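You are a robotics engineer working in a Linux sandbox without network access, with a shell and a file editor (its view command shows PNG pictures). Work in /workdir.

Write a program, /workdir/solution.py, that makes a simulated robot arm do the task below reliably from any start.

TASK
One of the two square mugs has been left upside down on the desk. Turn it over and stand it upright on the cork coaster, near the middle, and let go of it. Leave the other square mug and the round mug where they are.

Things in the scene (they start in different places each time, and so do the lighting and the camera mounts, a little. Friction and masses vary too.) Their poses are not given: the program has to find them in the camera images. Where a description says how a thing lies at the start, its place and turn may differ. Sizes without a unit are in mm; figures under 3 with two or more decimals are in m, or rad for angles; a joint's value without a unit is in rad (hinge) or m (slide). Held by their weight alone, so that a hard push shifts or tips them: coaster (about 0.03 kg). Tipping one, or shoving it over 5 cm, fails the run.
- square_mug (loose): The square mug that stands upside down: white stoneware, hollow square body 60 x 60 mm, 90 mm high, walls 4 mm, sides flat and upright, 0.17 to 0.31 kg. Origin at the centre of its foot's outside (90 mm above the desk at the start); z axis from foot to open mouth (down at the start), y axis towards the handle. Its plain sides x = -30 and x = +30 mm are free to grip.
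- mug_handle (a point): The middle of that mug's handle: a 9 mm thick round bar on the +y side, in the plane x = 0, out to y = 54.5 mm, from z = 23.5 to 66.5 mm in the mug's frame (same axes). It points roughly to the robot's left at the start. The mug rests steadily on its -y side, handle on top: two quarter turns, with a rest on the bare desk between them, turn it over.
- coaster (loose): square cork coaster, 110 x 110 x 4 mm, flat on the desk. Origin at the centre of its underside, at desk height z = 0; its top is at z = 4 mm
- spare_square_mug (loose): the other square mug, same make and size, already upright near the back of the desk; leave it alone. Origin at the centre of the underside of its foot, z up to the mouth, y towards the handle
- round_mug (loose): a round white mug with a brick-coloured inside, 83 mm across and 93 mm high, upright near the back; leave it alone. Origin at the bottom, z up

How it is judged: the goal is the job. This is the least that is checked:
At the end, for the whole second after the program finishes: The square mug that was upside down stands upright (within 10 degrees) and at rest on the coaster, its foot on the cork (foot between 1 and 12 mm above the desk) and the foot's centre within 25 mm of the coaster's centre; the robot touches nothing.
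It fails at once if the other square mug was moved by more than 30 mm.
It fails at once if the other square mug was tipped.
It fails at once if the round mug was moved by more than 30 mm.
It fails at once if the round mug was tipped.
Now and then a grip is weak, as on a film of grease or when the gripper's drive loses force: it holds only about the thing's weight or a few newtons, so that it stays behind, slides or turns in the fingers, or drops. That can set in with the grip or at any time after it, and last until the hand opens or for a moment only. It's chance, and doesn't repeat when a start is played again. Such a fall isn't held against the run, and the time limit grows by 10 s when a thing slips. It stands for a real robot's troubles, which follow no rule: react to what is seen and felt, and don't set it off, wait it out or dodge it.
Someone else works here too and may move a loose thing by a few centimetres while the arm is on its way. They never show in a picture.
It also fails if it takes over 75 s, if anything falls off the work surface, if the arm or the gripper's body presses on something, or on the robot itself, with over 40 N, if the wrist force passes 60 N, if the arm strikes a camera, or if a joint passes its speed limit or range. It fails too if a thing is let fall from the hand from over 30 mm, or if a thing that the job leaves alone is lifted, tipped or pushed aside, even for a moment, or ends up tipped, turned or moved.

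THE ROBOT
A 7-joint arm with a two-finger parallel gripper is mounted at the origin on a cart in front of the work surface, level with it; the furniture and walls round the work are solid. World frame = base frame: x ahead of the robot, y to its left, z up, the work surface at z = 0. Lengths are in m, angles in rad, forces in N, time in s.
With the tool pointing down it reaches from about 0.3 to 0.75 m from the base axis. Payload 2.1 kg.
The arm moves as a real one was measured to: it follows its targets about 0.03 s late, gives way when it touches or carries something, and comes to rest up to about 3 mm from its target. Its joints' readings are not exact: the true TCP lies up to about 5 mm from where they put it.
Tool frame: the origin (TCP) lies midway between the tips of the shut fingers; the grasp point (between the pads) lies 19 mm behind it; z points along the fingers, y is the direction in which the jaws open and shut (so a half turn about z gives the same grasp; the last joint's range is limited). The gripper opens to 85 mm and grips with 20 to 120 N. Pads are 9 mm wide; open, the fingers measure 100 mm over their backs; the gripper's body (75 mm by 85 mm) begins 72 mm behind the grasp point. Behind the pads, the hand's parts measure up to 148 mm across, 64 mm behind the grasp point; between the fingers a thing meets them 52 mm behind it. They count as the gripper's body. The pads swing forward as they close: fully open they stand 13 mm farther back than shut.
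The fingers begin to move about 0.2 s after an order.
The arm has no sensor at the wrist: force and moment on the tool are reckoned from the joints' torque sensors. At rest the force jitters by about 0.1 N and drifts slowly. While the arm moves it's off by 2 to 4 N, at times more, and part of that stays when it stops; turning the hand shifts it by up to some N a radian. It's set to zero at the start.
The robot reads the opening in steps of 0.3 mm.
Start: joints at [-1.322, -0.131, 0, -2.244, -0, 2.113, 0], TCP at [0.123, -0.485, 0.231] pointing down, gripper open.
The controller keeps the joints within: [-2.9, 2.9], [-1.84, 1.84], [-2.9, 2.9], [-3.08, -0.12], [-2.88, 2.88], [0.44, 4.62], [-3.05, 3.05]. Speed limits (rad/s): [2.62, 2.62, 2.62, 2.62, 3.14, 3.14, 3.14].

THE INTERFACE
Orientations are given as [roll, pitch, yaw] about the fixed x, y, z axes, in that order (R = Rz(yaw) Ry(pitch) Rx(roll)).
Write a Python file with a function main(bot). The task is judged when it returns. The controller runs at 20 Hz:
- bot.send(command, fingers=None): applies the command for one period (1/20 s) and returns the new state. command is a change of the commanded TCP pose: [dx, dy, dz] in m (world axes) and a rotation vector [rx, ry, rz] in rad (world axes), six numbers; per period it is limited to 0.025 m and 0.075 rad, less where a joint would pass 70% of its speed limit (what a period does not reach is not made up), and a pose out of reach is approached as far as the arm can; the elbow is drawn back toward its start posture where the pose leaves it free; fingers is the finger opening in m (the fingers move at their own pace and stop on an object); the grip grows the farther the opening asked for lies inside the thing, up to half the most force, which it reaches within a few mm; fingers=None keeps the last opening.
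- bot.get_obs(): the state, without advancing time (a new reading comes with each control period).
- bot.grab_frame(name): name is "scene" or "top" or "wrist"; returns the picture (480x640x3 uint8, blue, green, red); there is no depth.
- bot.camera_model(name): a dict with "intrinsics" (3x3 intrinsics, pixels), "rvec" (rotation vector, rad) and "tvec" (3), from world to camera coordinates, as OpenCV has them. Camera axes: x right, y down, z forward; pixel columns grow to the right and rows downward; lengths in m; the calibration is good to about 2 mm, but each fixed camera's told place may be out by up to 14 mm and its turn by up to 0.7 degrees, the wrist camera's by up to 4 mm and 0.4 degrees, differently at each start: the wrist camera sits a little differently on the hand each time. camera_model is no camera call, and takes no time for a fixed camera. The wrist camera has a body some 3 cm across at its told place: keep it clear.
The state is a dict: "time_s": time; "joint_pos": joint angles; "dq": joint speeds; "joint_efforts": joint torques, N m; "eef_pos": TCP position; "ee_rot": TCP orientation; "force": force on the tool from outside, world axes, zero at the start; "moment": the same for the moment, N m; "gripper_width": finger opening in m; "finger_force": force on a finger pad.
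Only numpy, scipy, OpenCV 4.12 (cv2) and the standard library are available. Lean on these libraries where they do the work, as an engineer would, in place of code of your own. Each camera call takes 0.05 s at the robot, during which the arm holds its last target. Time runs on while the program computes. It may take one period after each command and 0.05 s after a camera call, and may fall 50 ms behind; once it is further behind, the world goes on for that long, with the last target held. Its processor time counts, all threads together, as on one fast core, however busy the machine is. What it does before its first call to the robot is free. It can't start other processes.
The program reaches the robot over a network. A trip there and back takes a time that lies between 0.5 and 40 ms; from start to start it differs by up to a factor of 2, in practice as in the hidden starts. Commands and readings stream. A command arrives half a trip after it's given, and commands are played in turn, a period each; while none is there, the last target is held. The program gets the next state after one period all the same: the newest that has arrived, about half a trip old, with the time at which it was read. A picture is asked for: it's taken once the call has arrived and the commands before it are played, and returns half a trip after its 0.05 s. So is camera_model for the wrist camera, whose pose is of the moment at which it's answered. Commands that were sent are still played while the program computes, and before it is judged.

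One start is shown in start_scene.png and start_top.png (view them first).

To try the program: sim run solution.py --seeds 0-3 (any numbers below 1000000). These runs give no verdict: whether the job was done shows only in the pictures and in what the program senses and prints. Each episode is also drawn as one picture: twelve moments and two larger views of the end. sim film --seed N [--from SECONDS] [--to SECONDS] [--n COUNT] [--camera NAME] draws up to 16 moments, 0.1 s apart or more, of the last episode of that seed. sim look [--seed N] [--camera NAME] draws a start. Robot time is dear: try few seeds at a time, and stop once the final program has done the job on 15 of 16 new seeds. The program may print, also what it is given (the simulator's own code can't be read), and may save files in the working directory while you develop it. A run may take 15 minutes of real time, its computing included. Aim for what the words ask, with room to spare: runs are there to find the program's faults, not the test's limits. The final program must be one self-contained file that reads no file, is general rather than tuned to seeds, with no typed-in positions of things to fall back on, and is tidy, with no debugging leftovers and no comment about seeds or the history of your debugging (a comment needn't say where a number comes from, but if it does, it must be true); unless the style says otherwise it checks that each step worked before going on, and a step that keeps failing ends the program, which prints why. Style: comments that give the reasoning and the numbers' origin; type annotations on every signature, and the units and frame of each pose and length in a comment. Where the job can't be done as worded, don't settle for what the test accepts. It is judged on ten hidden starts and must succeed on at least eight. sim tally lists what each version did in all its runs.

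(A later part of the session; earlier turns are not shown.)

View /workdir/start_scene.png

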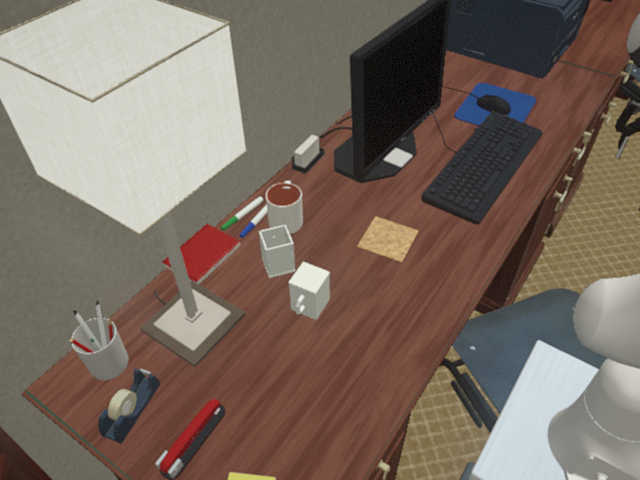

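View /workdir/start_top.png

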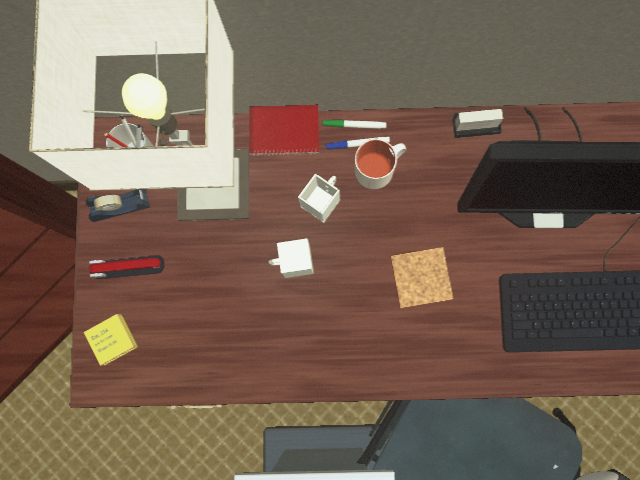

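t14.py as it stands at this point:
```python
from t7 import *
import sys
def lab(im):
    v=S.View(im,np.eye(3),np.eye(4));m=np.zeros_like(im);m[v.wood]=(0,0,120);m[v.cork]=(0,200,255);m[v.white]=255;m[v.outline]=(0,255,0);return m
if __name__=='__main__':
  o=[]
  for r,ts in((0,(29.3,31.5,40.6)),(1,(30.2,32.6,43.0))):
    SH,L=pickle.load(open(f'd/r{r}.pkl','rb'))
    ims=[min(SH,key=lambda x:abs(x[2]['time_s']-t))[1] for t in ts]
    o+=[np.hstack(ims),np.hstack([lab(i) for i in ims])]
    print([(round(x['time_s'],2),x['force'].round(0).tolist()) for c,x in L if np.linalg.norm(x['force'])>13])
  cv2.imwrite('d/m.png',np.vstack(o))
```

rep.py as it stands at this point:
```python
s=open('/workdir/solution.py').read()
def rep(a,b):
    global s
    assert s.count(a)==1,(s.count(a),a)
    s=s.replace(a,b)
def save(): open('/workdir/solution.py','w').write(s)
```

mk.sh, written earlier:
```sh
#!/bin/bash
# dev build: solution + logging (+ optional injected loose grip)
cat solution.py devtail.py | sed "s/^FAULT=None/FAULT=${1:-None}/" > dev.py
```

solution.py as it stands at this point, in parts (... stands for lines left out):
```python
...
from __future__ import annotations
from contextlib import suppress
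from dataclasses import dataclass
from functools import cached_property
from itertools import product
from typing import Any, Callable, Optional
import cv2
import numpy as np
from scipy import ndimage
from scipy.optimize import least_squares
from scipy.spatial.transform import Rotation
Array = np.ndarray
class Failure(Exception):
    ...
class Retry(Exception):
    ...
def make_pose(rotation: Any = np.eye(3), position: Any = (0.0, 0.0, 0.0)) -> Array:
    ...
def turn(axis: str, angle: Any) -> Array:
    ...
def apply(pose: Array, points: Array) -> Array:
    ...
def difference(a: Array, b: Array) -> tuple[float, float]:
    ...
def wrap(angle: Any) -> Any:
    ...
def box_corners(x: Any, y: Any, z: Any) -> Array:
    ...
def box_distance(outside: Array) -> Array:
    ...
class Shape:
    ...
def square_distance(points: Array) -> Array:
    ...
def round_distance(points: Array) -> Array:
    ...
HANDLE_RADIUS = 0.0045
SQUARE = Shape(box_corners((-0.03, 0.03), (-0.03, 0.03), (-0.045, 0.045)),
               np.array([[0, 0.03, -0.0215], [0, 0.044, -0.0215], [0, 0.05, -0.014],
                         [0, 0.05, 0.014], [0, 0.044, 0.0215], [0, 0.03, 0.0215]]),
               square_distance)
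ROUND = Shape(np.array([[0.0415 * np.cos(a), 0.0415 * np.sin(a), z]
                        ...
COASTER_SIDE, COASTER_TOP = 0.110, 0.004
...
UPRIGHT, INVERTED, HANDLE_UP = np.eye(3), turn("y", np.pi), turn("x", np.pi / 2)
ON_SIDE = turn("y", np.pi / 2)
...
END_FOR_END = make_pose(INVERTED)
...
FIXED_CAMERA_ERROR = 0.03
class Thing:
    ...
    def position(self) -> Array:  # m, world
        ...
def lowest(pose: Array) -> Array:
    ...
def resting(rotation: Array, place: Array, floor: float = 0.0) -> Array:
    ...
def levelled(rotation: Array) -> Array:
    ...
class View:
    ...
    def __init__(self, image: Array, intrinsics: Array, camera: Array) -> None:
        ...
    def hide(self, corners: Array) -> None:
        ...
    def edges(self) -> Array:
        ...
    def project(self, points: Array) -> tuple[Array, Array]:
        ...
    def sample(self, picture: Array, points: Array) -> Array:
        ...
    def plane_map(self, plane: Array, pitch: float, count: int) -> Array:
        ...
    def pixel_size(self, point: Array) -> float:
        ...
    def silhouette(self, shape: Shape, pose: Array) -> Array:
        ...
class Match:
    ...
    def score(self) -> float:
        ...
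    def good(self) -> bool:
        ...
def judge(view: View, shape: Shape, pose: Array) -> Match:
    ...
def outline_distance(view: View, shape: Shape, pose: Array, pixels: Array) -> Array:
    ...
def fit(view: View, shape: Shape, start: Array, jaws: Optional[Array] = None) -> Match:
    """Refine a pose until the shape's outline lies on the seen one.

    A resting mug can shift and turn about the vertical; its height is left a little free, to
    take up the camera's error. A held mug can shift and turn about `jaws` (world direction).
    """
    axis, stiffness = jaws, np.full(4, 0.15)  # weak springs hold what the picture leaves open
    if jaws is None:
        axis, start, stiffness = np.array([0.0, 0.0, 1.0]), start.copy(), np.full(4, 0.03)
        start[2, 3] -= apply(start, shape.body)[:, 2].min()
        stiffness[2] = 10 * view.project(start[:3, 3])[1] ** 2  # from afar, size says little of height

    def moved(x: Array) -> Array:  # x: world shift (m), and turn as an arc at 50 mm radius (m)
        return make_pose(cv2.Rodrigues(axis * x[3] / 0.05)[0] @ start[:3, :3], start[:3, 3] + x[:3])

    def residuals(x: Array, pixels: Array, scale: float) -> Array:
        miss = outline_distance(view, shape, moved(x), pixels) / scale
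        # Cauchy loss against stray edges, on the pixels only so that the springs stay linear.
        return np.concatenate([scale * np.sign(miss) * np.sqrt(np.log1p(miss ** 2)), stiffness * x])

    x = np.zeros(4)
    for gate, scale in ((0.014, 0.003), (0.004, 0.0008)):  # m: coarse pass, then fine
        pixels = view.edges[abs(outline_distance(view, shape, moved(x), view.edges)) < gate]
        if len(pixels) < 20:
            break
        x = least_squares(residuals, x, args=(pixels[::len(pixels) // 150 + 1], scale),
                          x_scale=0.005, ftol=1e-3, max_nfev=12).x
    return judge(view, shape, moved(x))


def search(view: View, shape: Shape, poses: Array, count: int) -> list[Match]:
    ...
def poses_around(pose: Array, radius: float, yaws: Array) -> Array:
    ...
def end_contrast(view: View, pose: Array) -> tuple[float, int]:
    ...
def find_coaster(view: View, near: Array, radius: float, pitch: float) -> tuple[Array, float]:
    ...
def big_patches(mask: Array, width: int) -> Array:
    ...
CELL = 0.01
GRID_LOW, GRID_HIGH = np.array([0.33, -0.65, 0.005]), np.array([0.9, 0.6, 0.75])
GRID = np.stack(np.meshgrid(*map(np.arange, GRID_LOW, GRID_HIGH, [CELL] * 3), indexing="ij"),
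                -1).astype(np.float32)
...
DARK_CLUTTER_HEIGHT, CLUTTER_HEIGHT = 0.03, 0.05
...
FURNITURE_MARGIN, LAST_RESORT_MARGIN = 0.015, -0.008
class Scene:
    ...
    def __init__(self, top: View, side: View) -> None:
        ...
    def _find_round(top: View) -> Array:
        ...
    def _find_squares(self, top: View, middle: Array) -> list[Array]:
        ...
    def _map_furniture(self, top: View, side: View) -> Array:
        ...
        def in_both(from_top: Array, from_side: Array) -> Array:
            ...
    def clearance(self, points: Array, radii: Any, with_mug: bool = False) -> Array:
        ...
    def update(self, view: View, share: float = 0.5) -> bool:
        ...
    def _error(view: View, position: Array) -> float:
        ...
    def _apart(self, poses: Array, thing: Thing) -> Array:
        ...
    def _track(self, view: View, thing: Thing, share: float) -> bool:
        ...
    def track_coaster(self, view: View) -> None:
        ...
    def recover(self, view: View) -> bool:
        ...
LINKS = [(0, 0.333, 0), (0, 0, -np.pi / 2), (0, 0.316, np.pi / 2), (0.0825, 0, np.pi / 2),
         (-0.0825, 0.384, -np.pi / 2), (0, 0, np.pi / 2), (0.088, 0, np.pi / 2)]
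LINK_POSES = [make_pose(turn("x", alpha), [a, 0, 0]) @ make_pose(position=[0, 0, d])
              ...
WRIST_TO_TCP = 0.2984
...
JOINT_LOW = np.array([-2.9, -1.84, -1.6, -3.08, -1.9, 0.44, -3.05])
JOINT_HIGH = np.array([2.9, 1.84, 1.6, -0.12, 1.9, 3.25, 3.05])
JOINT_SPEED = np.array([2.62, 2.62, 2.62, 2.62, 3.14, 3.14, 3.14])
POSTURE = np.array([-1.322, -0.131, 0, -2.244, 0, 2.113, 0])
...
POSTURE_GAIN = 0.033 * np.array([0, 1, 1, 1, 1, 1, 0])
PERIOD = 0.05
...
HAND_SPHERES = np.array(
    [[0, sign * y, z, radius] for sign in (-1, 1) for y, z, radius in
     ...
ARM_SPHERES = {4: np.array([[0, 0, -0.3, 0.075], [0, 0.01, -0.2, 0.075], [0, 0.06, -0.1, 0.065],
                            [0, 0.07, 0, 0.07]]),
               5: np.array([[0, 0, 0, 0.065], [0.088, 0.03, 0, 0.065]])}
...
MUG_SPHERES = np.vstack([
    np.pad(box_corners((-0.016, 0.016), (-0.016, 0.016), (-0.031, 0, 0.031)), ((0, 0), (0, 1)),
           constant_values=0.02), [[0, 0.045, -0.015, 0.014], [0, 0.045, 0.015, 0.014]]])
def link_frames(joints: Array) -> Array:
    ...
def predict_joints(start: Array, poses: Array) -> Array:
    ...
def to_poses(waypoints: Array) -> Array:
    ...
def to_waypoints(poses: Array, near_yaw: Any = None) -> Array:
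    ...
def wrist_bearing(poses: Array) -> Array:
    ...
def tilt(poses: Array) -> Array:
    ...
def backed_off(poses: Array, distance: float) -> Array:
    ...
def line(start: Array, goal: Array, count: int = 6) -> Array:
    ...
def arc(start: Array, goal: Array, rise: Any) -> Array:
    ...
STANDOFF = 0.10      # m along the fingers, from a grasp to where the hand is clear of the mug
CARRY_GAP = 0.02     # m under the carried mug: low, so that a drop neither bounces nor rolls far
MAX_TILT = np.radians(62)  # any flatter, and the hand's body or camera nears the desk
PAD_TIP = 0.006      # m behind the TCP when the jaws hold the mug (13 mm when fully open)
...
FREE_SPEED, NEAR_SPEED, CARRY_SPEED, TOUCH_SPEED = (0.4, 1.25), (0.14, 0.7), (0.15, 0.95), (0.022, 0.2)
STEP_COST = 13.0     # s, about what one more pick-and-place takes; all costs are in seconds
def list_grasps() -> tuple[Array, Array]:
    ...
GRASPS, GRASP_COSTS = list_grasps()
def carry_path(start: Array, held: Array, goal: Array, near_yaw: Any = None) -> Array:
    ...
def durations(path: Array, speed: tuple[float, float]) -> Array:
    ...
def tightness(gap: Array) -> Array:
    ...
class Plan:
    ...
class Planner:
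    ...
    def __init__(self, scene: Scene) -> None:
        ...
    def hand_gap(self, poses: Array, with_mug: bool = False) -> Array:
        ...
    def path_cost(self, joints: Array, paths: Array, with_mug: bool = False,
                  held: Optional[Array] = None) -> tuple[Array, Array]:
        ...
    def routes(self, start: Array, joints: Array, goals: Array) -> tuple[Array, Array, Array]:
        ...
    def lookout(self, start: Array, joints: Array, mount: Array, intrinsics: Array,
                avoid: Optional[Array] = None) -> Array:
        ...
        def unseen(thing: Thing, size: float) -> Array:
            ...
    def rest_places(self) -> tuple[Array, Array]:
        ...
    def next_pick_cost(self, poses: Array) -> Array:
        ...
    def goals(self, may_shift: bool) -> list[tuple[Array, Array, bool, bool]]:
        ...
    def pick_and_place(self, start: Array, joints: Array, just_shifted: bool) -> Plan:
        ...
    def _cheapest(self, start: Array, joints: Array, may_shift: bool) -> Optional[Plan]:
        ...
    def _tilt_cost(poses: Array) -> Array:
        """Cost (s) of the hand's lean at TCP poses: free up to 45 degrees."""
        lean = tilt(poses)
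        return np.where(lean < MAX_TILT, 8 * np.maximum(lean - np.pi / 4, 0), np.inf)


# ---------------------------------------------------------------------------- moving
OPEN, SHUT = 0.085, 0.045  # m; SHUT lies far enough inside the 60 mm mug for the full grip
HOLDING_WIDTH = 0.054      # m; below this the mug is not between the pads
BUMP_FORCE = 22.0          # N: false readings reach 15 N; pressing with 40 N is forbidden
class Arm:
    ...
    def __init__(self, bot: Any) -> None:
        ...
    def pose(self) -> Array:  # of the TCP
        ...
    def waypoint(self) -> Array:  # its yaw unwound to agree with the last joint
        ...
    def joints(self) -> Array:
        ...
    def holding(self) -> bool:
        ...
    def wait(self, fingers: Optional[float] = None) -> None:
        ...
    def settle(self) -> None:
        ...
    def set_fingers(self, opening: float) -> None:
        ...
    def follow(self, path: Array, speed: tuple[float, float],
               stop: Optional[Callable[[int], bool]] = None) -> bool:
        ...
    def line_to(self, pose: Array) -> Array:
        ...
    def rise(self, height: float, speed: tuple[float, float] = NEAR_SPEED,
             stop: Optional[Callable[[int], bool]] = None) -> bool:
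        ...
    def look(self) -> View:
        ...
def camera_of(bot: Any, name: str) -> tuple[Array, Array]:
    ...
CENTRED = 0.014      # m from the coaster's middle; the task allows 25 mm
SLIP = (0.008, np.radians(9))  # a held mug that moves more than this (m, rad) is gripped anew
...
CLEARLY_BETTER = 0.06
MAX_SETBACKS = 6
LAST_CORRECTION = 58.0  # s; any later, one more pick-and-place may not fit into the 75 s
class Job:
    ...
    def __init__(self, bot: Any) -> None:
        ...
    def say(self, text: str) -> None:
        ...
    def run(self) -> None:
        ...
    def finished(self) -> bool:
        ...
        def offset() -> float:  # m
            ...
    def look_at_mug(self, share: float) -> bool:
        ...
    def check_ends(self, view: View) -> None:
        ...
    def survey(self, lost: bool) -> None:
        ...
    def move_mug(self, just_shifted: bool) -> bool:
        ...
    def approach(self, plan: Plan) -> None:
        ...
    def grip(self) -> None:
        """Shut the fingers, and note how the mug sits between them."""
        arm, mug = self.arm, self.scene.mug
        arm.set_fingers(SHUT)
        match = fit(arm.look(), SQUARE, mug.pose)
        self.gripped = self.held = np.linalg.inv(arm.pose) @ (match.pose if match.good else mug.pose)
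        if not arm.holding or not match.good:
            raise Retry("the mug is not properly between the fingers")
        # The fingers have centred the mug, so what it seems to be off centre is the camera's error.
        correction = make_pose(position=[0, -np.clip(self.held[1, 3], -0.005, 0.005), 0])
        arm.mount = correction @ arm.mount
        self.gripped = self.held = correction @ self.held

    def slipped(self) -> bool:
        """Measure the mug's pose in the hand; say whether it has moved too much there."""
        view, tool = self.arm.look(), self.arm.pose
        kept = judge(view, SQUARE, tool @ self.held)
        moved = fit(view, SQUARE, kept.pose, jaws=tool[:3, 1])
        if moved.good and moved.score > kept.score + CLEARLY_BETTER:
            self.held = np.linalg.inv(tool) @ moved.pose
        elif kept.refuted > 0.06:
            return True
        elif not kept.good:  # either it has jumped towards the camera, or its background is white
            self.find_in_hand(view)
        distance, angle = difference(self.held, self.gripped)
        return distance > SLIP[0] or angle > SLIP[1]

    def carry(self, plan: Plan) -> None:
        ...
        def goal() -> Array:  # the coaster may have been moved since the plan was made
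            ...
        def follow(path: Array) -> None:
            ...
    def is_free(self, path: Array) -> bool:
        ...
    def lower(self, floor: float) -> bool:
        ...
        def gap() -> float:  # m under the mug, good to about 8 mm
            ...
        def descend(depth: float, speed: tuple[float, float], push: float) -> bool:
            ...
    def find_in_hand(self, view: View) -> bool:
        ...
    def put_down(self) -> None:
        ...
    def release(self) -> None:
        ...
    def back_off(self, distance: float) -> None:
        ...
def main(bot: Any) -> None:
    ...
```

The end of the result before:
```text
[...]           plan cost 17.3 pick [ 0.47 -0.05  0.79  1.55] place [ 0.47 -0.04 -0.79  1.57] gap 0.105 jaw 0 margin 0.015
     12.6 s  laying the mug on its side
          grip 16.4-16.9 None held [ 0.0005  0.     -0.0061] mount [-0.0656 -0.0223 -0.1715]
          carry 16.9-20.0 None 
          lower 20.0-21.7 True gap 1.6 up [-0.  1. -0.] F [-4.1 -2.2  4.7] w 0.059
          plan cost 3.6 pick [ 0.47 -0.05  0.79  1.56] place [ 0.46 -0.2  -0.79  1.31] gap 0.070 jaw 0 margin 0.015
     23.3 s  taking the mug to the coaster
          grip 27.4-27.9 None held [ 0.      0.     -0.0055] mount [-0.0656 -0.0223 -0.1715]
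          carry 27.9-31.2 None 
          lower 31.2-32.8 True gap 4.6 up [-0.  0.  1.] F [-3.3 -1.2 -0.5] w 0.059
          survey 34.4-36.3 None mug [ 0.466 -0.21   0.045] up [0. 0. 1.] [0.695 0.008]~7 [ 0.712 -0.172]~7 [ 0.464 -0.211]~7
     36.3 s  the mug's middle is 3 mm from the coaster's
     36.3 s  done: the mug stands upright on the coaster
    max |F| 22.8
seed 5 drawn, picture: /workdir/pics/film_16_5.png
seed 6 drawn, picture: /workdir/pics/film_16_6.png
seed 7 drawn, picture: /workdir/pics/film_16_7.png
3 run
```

```bash
cd /workdir; python3 -c "
from t14 import *
SH,L=pickle.load(open('d/r3.pkl','rb'))
V=np.array([abs(o['dq'])/S.JOINT_SPEED for c,o in L]);t=np.array([o['time_s'] for c,o in L])
for i in np.nonzero(V.max(1)>.55)[0]: print(t[i].round(2),V[i].round(2),L[i][1]['joint_pos'].round(2))
W=[x for x in SH if x[0]=='wrist' and 4<x[2]['time_s']<9]
for x in W: print(x[2]['time_s'],x[2]['eef_pos'],x[2]['ee_rot'],x[2]['force'])
cv2.imwrite('d/m.png',np.vstack([np.hstack([x[1] for x in W[:4]]),np.hstack([lab(x[1]) for x in W[:4]])])[::4//3+0,:][::1])
for r in (2,4):
  SH,L=pickle.load(open(f'd/r{r}.pkl','rb'));print([(round(x['time_s'],2),x['force'].round(0).tolist()) for c,x in L if np.linalg.norm(x['force'])>13])
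"
```

View /workdir/d/m.png

```text
18.25 [0.15 0.01 0.   0.02 0.53 0.08 0.56] [ 0.09  0.07 -0.12 -2.49 -0.21  2.55 -1.4 ]
18.3 [0.18 0.01 0.   0.01 0.5  0.03 0.57] [ 0.07  0.07 -0.12 -2.49 -0.13  2.56 -1.49]
18.35 [0.18 0.01 0.   0.   0.49 0.   0.56] [ 0.04  0.07 -0.12 -2.49 -0.05  2.56 -1.58]
29.25 [0.2  0.01 0.   0.01 0.54 0.06 0.56] [ 0.    0.1  -0.17 -2.47 -0.24  2.56 -1.42]
29.3 [0.26 0.01 0.   0.03 0.5  0.01 0.58] [-0.03  0.1  -0.17 -2.47 -0.15  2.57 -1.51]
29.35 [0.26 0.01 0.   0.04 0.49 0.02 0.57] [-0.06  0.09 -0.17 -2.46 -0.08  2.56 -1.6 ]
4.9 [ 0.501 -0.079  0.133] [ 3.139 -0.26   0.5  ] [-2.823  1.183  1.585]
5.8167 [ 0.511 -0.069  0.092] [ 3.141 -0.262  0.506] [-3.077  0.607  0.417]
7.275 [ 0.524 -0.062  0.04 ] [-3.141 -0.265  0.496] [-2.273  0.758  1.946]
7.6417 [ 0.523 -0.061  0.051] [-3.141 -0.264  0.529] [-1.217  0.67  -1.825]
8.0 [ 0.511 -0.057  0.061] [-3.141 -0.26   0.742] [-2.581 -0.183 -2.894]
8.3583 [ 0.496 -0.05   0.059] [-3.14  -0.262  1.026] [-1.505 -0.955 -2.423]
8.7167 [ 0.482 -0.043  0.059] [-3.14  -0.262  1.31 ] [-2.406 -0.783 -3.687]
[]
[(6.91, [-6.0, 1.0, 26.0]), (7.06, [-3.0, 2.0, 20.0])]
```

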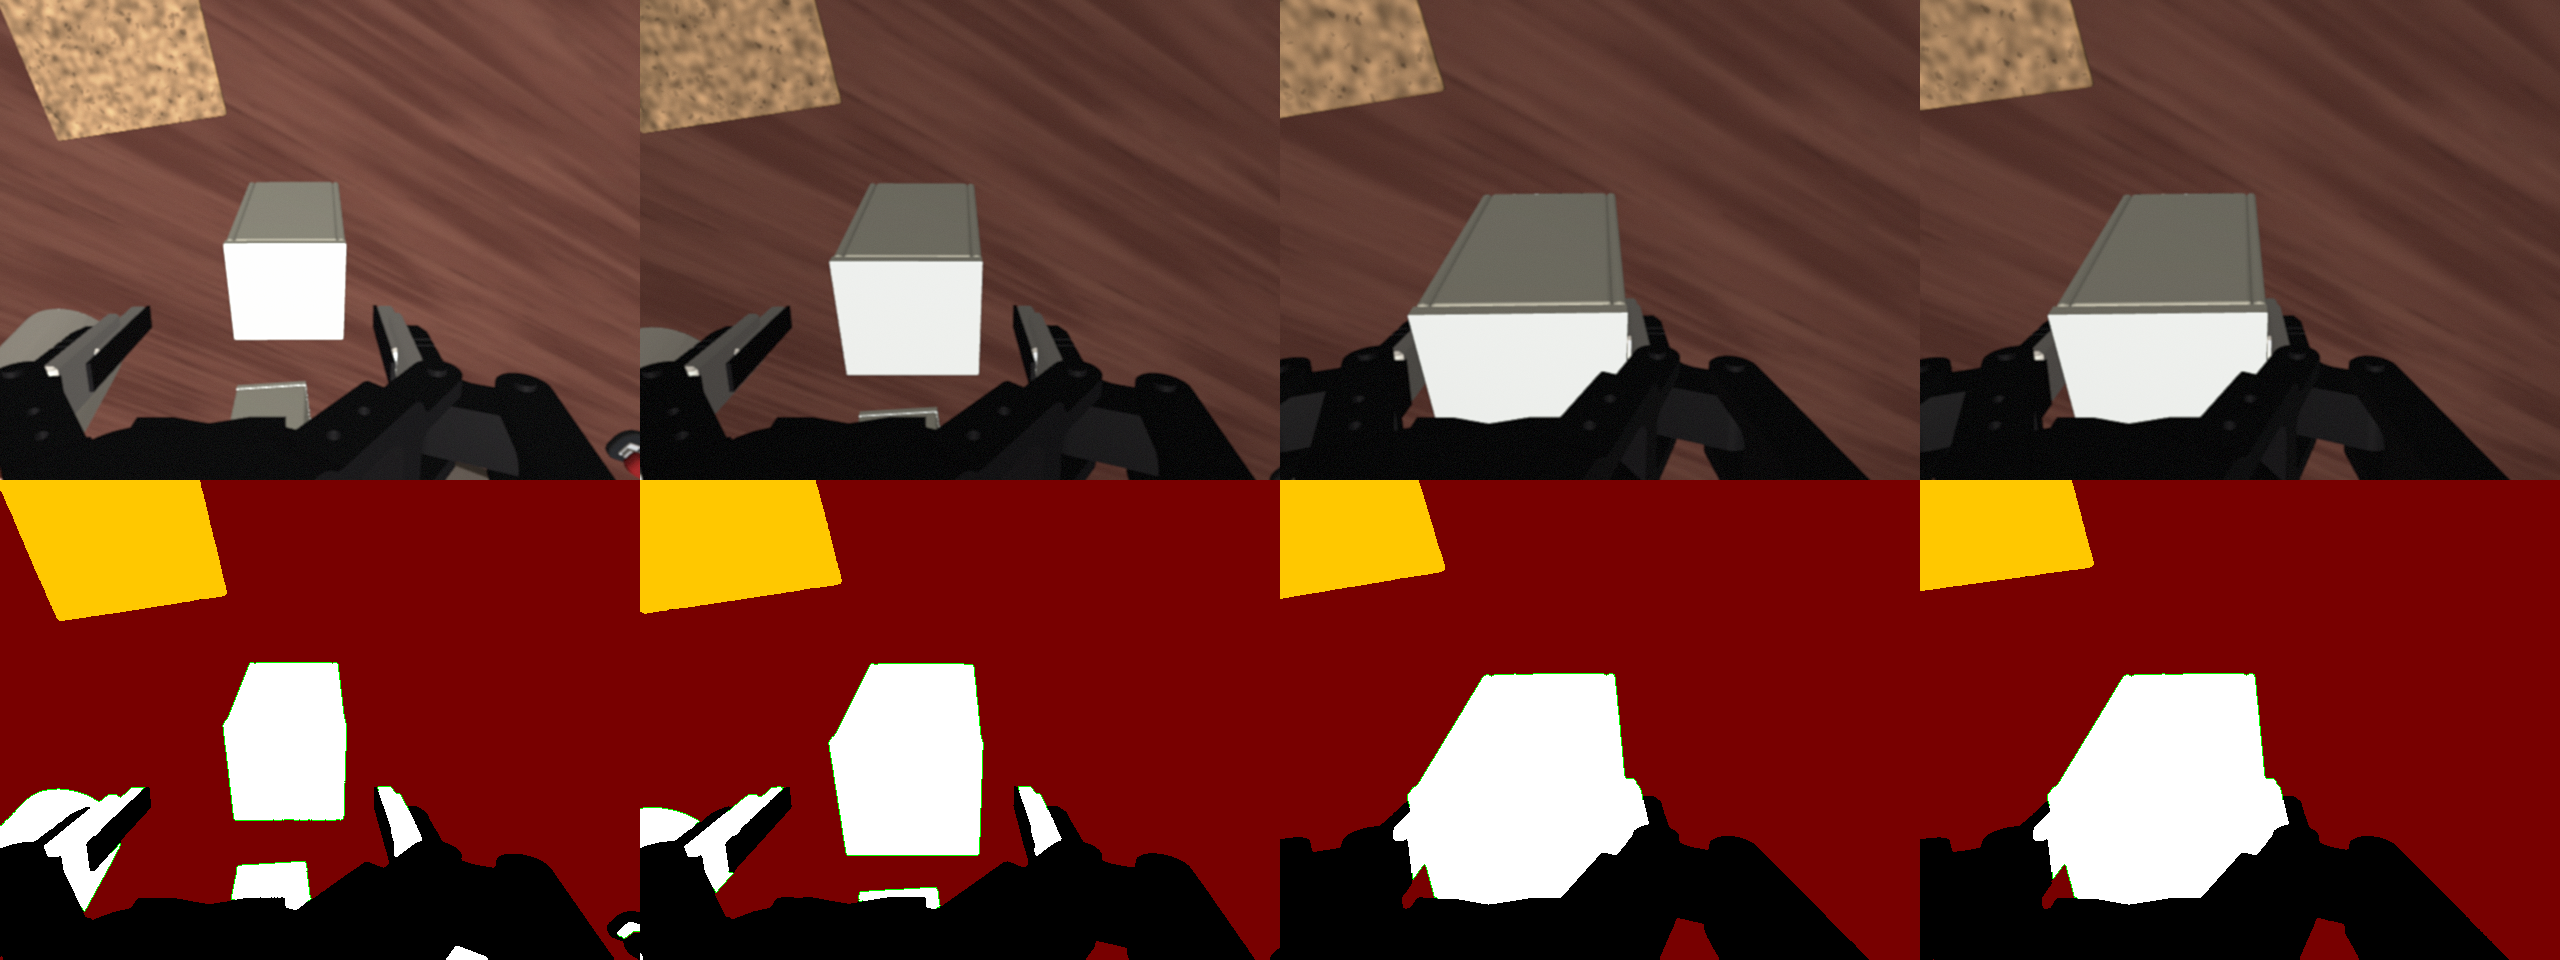

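```bash
cd /workdir; python3 -c "
from t14 import *
SH,L=pickle.load(open('d/r2.pkl','rb'))
V=np.array([abs(o['dq'])/S.JOINT_SPEED for c,o in L]);t=np.array([o['time_s'] for c,o in L])
for i in np.nonzero(V.max(1)>.55)[0]: print(t[i].round(2),V[i].round(2),L[i][1]['joint_pos'].round(2),L[i][0].round(3))
W=[x for x in SH if x[0]=='wrist' and 4<x[2]['time_s']<9]
for x in W: print(x[2]['time_s'],x[2]['eef_pos'],x[2]['ee_rot'],x[2]['force'])
cv2.imwrite('d/m.png',cv2.resize(np.vstack([np.hstack([x[1] for x in W[:4]]),np.hstack([lab(x[1]) for x in W[:4]])]),None,fx=.75,fy=.75))
"
```

View /workdir/d/m.png

```text
4.17 [0.14 0.57 0.34 0.2  0.5  0.38 0.58] [-0.98 -0.14  1.12 -2.37 -0.69  2.14  2.06] [ 0.002  0.003 -0.007 -0.022 -0.001 -0.023]
4.22 [0.03 0.7  0.26 0.23 0.53 0.47 0.57] [-0.99 -0.06  1.16 -2.34 -0.77  2.07  2.15] [ 0.002  0.003 -0.007 -0.022 -0.001 -0.023]
4.27 [0.1  0.77 0.12 0.26 0.51 0.51 0.53] [-0.99  0.04  1.18 -2.31 -0.85  1.99  2.24] [ 0.002  0.003 -0.007 -0.022 -0.    -0.023]
4.32 [0.32 0.75 0.12 0.29 0.44 0.51 0.47] [-0.96  0.14  1.18 -2.27 -0.93  1.91  2.32] [ 0.002  0.003 -0.007 -0.023  0.    -0.024]
4.37 [0.51 0.65 0.34 0.31 0.33 0.47 0.37] [-0.9   0.23  1.15 -2.23 -0.99  1.84  2.38] [ 0.002  0.003 -0.007 -0.023  0.001 -0.024]
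4.42 [0.58 0.51 0.42 0.3  0.22 0.39 0.3 ] [-0.83  0.31  1.1  -2.19 -1.03  1.77  2.43] [ 0.002  0.003 -0.007 -0.023  0.001 -0.024]
4.47 [0.59 0.39 0.42 0.26 0.14 0.31 0.28] [-0.75  0.37  1.04 -2.16 -1.06  1.71  2.48] [ 0.002  0.003 -0.007 -0.023  0.002 -0.024]
4.52 [0.56 0.31 0.39 0.25 0.08 0.28 0.26] [-0.68  0.41  0.99 -2.13 -1.07  1.67  2.52] [ 0.002  0.003 -0.007 -0.023  0.002 -0.024]
9.48 [0.18 0.03 0.   0.05 0.45 0.05 0.56] [-0.06  0.09 -0.11 -2.42 -0.12  2.51  1.63] [-0.001  0.001 -0.001  0.043 -0.005  0.009]
9.53 [0.18 0.02 0.01 0.03 0.45 0.   0.56] [-0.08  0.09 -0.11 -2.43 -0.05  2.51  1.54] [-0.001  0.001 -0.001  0.043 -0.005  0.009]
19.94 [0.23 0.1  0.04 0.05 0.4  0.11 0.56] [-0.01  0.09 -0.17 -2.5  -0.57  2.58  1.9 ] [-0.001 -0.004  0.001  0.039 -0.001  0.001]
20.2 [0.17 0.   0.   0.02 0.51 0.01 0.57] [-0.08  0.07 -0.17 -2.51 -0.3   2.61  1.59] [-0.001 -0.004  0.001  0.036 -0.001  0.001]
20.25 [0.21 0.   0.   0.04 0.48 0.01 0.58] [-0.1   0.07 -0.17 -2.51 -0.22  2.61  1.5 ] [-0.001 -0.004  0.001  0.037 -0.001  0.001]
20.3 [0.21 0.   0.   0.06 0.46 0.05 0.57] [-0.13  0.07 -0.17 -2.5  -0.15  2.61  1.41] [-0.001 -0.004  0.001  0.038 -0.001  0.001]
5.275 [ 0.527 -0.046  0.094] [ 3.135 -1.039 -1.858] [-1.119 -3.671 -1.437]
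6.1917 [ 0.515 -0.08   0.074] [-3.14  -1.047 -1.874] [ 0.242 -1.798 -1.82 ]
7.7833 [ 0.503 -0.121  0.05 ] [-3.139 -1.047 -1.902] [ 0.041 -2.6   -0.053]
8.1417 [ 0.504 -0.118  0.062] [-3.139 -1.015 -1.896] [-1.066 -3.682 -2.625]
8.5 [ 0.5   -0.114  0.082] [-3.136 -0.808 -1.857] [-0.011 -1.926  0.072]
8.8667 [ 0.492 -0.111  0.088] [-3.135 -0.528 -1.799] [-0.636 -4.772  0.722]
```

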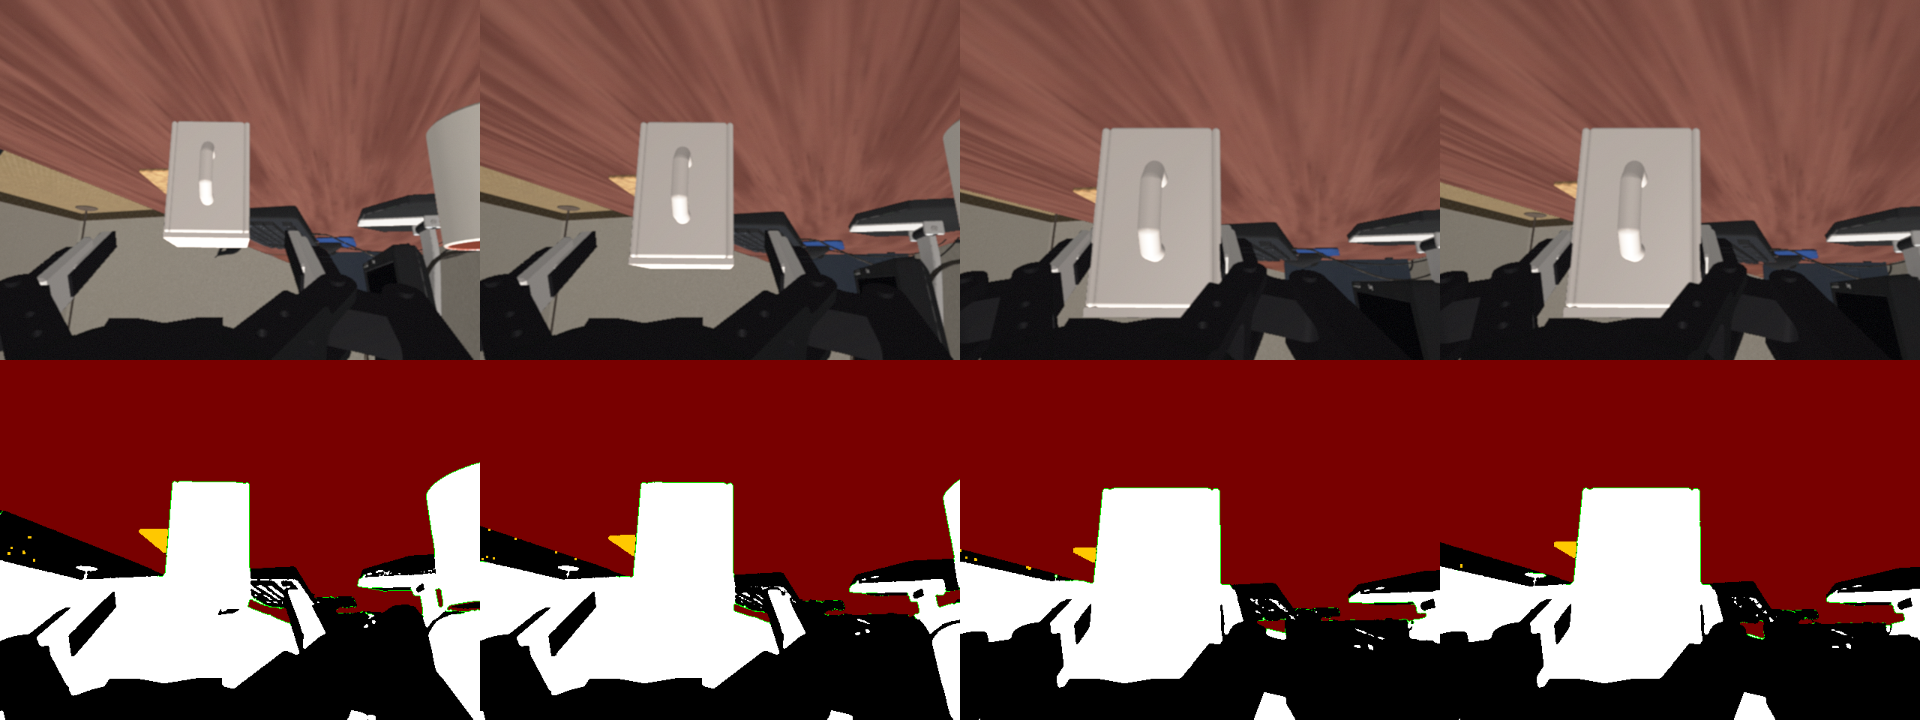

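```bash
cd /workdir; python3 - <<'E'
from rep import *
import rep as R
rep('''        """Cost (s) of the hand's lean at TCP poses: free up to 45 degrees."""
        lean = tilt(poses)
        return np.where(lean < MAX_TILT, 8 * np.maximum(lean - np.pi / 4, 0), np.inf)
''','''        """Cost (s) of the hand's lean at TCP poses: free up to 45 degrees."""
        lean = tilt(poses)
        # With the camera (on the tool's -x side) underneath, its view gets too flat for depth.
        rate = np.where(poses[..., 2, 0] > 0, 30, 6)
        return np.where(lean < MAX_TILT, rate * np.maximum(lean - np.pi / 4, 0), np.inf)
''')
rep("stiffness[2] = 10 *","stiffness[2] = 6 *")
i=R.s.index("        match = fit(arm.look(), SQUARE, mug.pose)");j=R.s.index("    def slipped(")
R.s=R.s[:i]+'''        # The approach showed more of the mug than any picture can now, and the fingers have
        # only centred it. What it still seems to be off centre is the camera's error.
        self.held = np.linalg.inv(arm.pose) @ mug.pose
        match = fit(arm.look(), SQUARE, mug.pose, jaws=arm.pose[:3, 1])
        if not arm.holding or not match.good:
            raise Retry("the mug is not properly between the fingers")
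        arm.mount[1, 3] -= np.clip((np.linalg.inv(arm.pose) @ match.pose)[1, 3], -0.005, 0.005)
        self.held[1, 3] = 0.0
        self.gripped = self.held
        if self.slipped():
            raise Retry("the mug moved as it was gripped")

'''+R.s[j:]
rep("        self.held = np.linalg.inv(arm.pose) @ mug.pose\n","        self.gripped = self.held = np.linalg.inv(arm.pose) @ mug.pose\n")
rep("        self.held[1, 3] = 0.0\n        self.gripped = self.held\n","        self.held[1, 3] = self.gripped[1, 3] = 0.0\n")
save()
E
./mk.sh "{1:(0.3,99,0.0605),2:(1.9,99,0.0605)}"; sim run dev.py --seeds 17-17 | grep -v "look_at_mug.*True"
./mk.sh "{1:(2.2,2.35,0.061),3:(2.0,99,0.0597)}"; sim run dev.py --seeds 20-20 | grep -v "look_at_mug.*True"
```

```text
seed 17: ran (31.28 s, 1.57 s of it while the program computed)
  peaks (forces smoothed over 0.04 s; joint_speed as a share of its limit): {'wrist_N': 9.41, 'joint_speed': 0.59}
  printed:
          survey 0.0-2.9 None mug [ 0.531 -0.062  0.047] up [-0.  0. -1.] [ 0.732 -0.004]~7 [ 0.72  -0.153]~7 [ 0.527 -0.271]~8
          plan cost 20.1 pick [ 0.53 -0.07 -0.79 -1.67] place [ 0.43 -0.12  0.79 -1.57] gap 0.073 jaw 0 margin 0.015
      2.9 s  laying the mug on its side
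          grip 6.6-7.1 None held [-0.0003  0.     -0.0052] mount [-0.0656 -0.0219 -0.1715]
          slipped 7.5 True 10.1mm 0.9deg ff 0
          carry 7.1-7.9 raised the mug slipped in the fingers
          find_in_hand 7.9-7.9 True gap 1.6 up [ 0.   -0.02 -1.  ] F [-0.1 -0.3  2. ] w 0.061
          put_down 7.9-7.9 None gap 1.6 up [ 0.   -0.02 -1.  ] F [-0.1 -0.3  2. ] w 0.061
      9.7 s  setback: the mug slipped in the fingers
          plan cost 21.2 pick [ 0.53 -0.06 -0.79 -1.7 ] place [ 0.43 -0.12  0.79 -1.57] gap 0.076 jaw 0 margin 0.015
      9.7 s  laying the mug on its side
          grip 12.5-13.0 None held [-0.0004  0.     -0.0058] mount [-0.0656 -0.0217 -0.1715]
          slipped 14.8 True 0.0mm 0.0deg ff 0
          carry 13.0-15.7 raised the mug slipped in the fingers
          find_in_hand 15.7-15.7 True gap 0.1 up [ 0.    1.   -0.05] F [ 0.5 -0.2  0.9] w 0.061
          put_down 15.7-15.7 None gap 0.1 up [ 0.    1.   -0.05] F [ 0.5 -0.2  0.9] w 0.061
     17.4 s  setback: the mug slipped in the fingers
          plan cost 4.8 pick [ 0.46 -0.11 -0.52 -1.63] place [ 0.53 -0.27  1.05 -2.36] gap 0.082 jaw 0 margin 0.015
     17.4 s  taking the mug to the coaster
          grip 20.9-21.4 None held [-0.0002  0.     -0.0041] mount [-0.0656 -0.0232 -0.1715]
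          carry 21.4-25.0 None 
          lower 25.0-26.7 True gap 4.3 up [0. 0. 1.] F [ 0.5 -0.3  5.4] w 0.058
          survey 28.3-29.8 None mug [ 0.531 -0.274  0.046] up [0. 0. 1.] [ 0.732 -0.004]~7 [ 0.72  -0.153]~7 [ 0.527 -0.273]~7
     29.8 s  the mug's middle is 4 mm from the coaster's
     29.8 s  done: the mug stands upright on the coaster
    max |F| 18.6
seed 17 drawn, picture: /workdir/pics/film_17_17.png
1 run
seed 20: ran (26.64 s, 1.57 s of it while the program computed)
  peaks (forces smoothed over 0.04 s; joint_speed as a share of its limit): {'wrist_N': 7.59, 'joint_speed': 0.73}; upsets: ['square_mug was moved 26 mm at 1.9 s']
  printed:
          survey 0.0-2.7 None mug [ 0.464 -0.087  0.046] up [-0.  0. -1.] [0.701 0.018]~7 [ 0.718 -0.197]~8 [ 0.498 -0.29 ]~8
          plan cost 20.5 pick [ 0.46 -0.09 -0.79 -1.92] place [ 0.43 -0.12  0.79 -1.57] gap 0.090 jaw 0 margin 0.015
      2.7 s  laying the mug on its side
          grip 7.1-7.6 None held [-0.0001  0.     -0.0068] mount [-0.0656 -0.0211 -0.1715]
          carry 7.6-10.4 raised the mug slipped in the fingers
          find_in_hand 10.4-10.4 False gap 24.9 up [-0.    0.95 -0.3 ] F [ 1.5 -0.7  3.3] w 0.045
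          put_down 10.4-10.4 None gap 24.9 up [-0.    0.95 -0.3 ] F [ 1.5 -0.7  3.3] w 0.045
     12.5 s  setback: the mug slipped in the fingers
          plan cost 3.5 pick [ 0.44 -0.14 -0.79 -1.48] place [ 0.5  -0.29  0.79 -2.09] gap 0.068 jaw 0 margin 0.015
     12.5 s  taking the mug to the coaster
          grip 16.4-16.9 None held [-0.0006  0.     -0.0062] mount [-0.0656 -0.0215 -0.1715]
          carry 16.9-20.5 None 
          lower 20.5-22.2 True gap 4.4 up [0. 0. 1.] F [-0.2 -1.9  4.7] w 0.059
          survey 23.8-25.2 None mug [ 0.497 -0.293  0.046] up [0. 0. 1.] [0.701 0.018]~7 [ 0.708 -0.194]~9 [ 0.493 -0.288]~7
     25.2 s  the mug's middle is 6 mm from the coaster's
     25.2 s  done: the mug stands upright on the coaster
    max |F| 13.4
seed 20 drawn, picture: /workdir/pics/film_18_20.png
1 run
```

```bash
cd /workdir; sim film --seed 20 --from 9 --to 25.5 --n 16 --camera scene; ./mk.sh "{1:(1.5,1.7,0.061),2:(1.9,99,0.0592),3:(2.3,2.5,0.061)}"; sim run dev.py --seeds 1-1 | grep -v "look_at_mug.*True"
```

```text
picture: /workdir/pics/part_0_20.png
seed 1: ran (25.09 s, 1.88 s of it while the program computed)
  peaks (forces smoothed over 0.04 s; joint_speed as a share of its limit): {'wrist_N': 11.26, 'joint_speed': 0.48}
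  printed:
          survey 0.0-3.3 None mug [0.495 0.166 0.046] up [-0.  0. -1.] [ 0.695 -0.017]~10 [ 0.716 -0.105]~30 [ 0.519 -0.239]~13
          plan cost 18.5 pick [ 0.5   0.16 -0.79 -1.1 ] place [ 0.47  0.    0.79 -1.57] gap 0.079 jaw 0 margin 0.015
      3.3 s  laying the mug on its side
          grip 7.4-7.9 None held [ 0.      0.     -0.0061] mount [-0.0656 -0.024  -0.1715]
          slipped 9.4 True 0.0mm 0.0deg ff 67
          carry 7.9-10.2 raised the mug slipped in the fingers
          find_in_hand 10.2-10.2 True gap -0.4 up [ 0.    0.71 -0.7 ] F [ 0.5 -0.4  1.8] w 0.058
          put_down 10.2-10.2 None gap -0.4 up [ 0.    0.71 -0.7 ] F [ 0.5 -0.4  1.8] w 0.058
     12.3 s  setback: the mug slipped in the fingers
          plan cost 3.4 pick [ 0.49  0.05 -0.79 -1.29] place [ 0.52 -0.24  0.79 -2.36] gap 0.065 jaw 0 margin 0.015
     12.3 s  taking the mug to the coaster
          grip 16.2-16.7 None held [ 0.      0.     -0.0062] mount [-0.0656 -0.0249 -0.1715]
          carry 16.7-20.2 None 
          lower 20.2-22.0 True gap 1.4 up [ 0.01 -0.    1.  ] F [-4.9 -0.1  2.3] w 0.059
          survey 23.6-23.6 raised no free way to a view of the mug
    stopped: no free way to a view of the mug
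    max |F| 19.6
seed 1 drawn, picture: /workdir/pics/film_19_1.png
1 run
```

View /workdir/pics/part_0_20.png

```bash
cd /workdir; ls -t d/r*.pkl | head -1; python3 -c "
from t14 import *
import glob,os
SH,L=pickle.load(open(max(glob.glob('d/r*.pkl'),key=os.path.getmtime),'rb'))
W=[x for x in SH if x[0]=='wrist']
print(L[-1][1]);print([(round(o['time_s'],2),o['gripper_width'],round(o['finger_force'])) for c,o in L if 9.2<o['time_s']<11 or 18.4<o['time_s']<19.3])
ims=[min(W,key=lambda x:abs(x[2]['time_s']-t))[1] for t in (3.3,9.0,9.5,10.2,12.3,23.6)]
cv2.imwrite('d/m.png',np.vstack([np.hstack(ims[:3]),np.hstack(ims[3:])]))
b,V=load(1);sc=S.Scene(*V);arm=S.Arm(b);arm.state=L[-1][1];P=S.Planner(sc);sc.mug.pose=S.resting(S.turn('z',-.8),np.array([.52,-.24]));sc.mug.error=.005
print(arm.waypoint,P.hand_gap(arm.pose,True));T=P.lookout(arm.waypoint,arm.joints,arm.mount,arm.intrinsics);print(T[-1])
"
```

View /workdir/d/m.png

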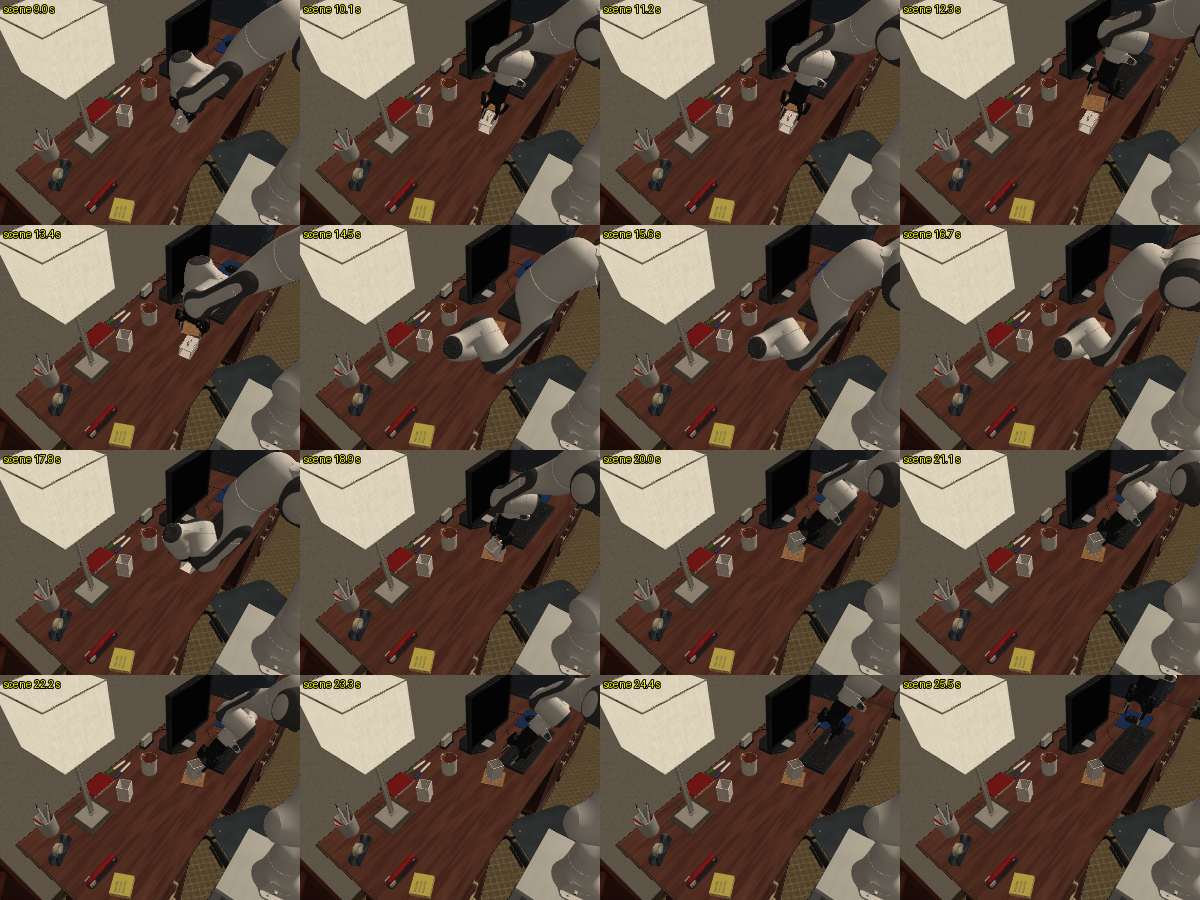

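```text
d/r7.pkl
{'time_s': 23.55, 'joint_pos': array([-2.886, -0.767,  1.863, -2.137,  1.461,  1.556,  0.641]), 'dq': array([ 0.01 , -0.008, -0.   ,  0.   , -0.   , -0.   ,  0.003]), 'joint_efforts': array([  1.314,  27.996, -20.622,  17.156,   1.589,   0.181,   0.062]), 'eef_pos': array([ 0.472, -0.286,  0.111]), 'ee_rot': array([-3.139,  0.786, -2.357]), 'force': array([-2.075,  0.552, -3.024]), 'moment': array([-0.662,  0.695, -0.04 ]), 'finger_force': 0.0, 'gripper_width': 0.084952}
[(9.21, 0.060865, 0), (9.26, 0.061124000000000005, 1), (9.31, 0.061124000000000005, 0), (9.36, 0.061124000000000005, 0), (9.41, 0.057757, 67), (9.52, 0.057757, 67), (9.57, 0.057757, 67), (9.62, 0.057757, 67), (9.67, 0.057757, 70), (9.72, 0.057757, 67), (9.77, 0.057757, 67), (9.82, 0.057757, 67), (9.87, 0.057757, 67), (9.92, 0.057757, 67), (9.97, 0.057757, 67), (10.02, 0.057757, 67), (10.07, 0.057757, 67), (10.12, 0.057757, 67), (10.17, 0.057757, 67), (10.22, 0.057757, 67), (10.68, 0.057757, 67), (10.72, 0.057757, 67), (10.78, 0.057757, 67), (10.82, 0.057757, 67), (10.88, 0.062419, 0), (10.93, 0.06993, 0), (10.97, 0.077441, 0), (18.45, 0.059311, 33), (18.5, 0.059311, 32), (18.55, 0.059311, 32), (18.6, 0.059311, 32), (18.71, 0.059311, 32), (18.76, 0.059311, 32), (18.81, 0.059311, 32), (18.86, 0.059311, 32), (18.91, 0.059311, 32), (18.96, 0.059311, 32), (19.07, 0.059311, 32), (19.12, 0.059311, 32), (19.17, 0.059311, 32), (19.22, 0.059311, 32), (19.27, 0.059311, 32)]
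[ 0.472 -0.286  0.111  3.144  0.786 -2.357] 0.0450622586127255
Traceback (most recent call last):
  File "<string>", line 10, in <module>
    print(arm.waypoint,P.hand_gap(arm.pose,True));T=P.lookout(arm.waypoint,arm.joints,arm.mount,arm.intrinsics);print(T[-1])
                                                    ~~~~~~~~~^^^^^^^^^^^^^^^^^^^^^^^^^^^^^^^^^^^^^^^^^^^^^^^^^^
  File "/workdir/solution.py", line 838, in lookout
    raise Failure("no free way to a view of the mug")
solution.Failure: no free way to a view of the mug
```

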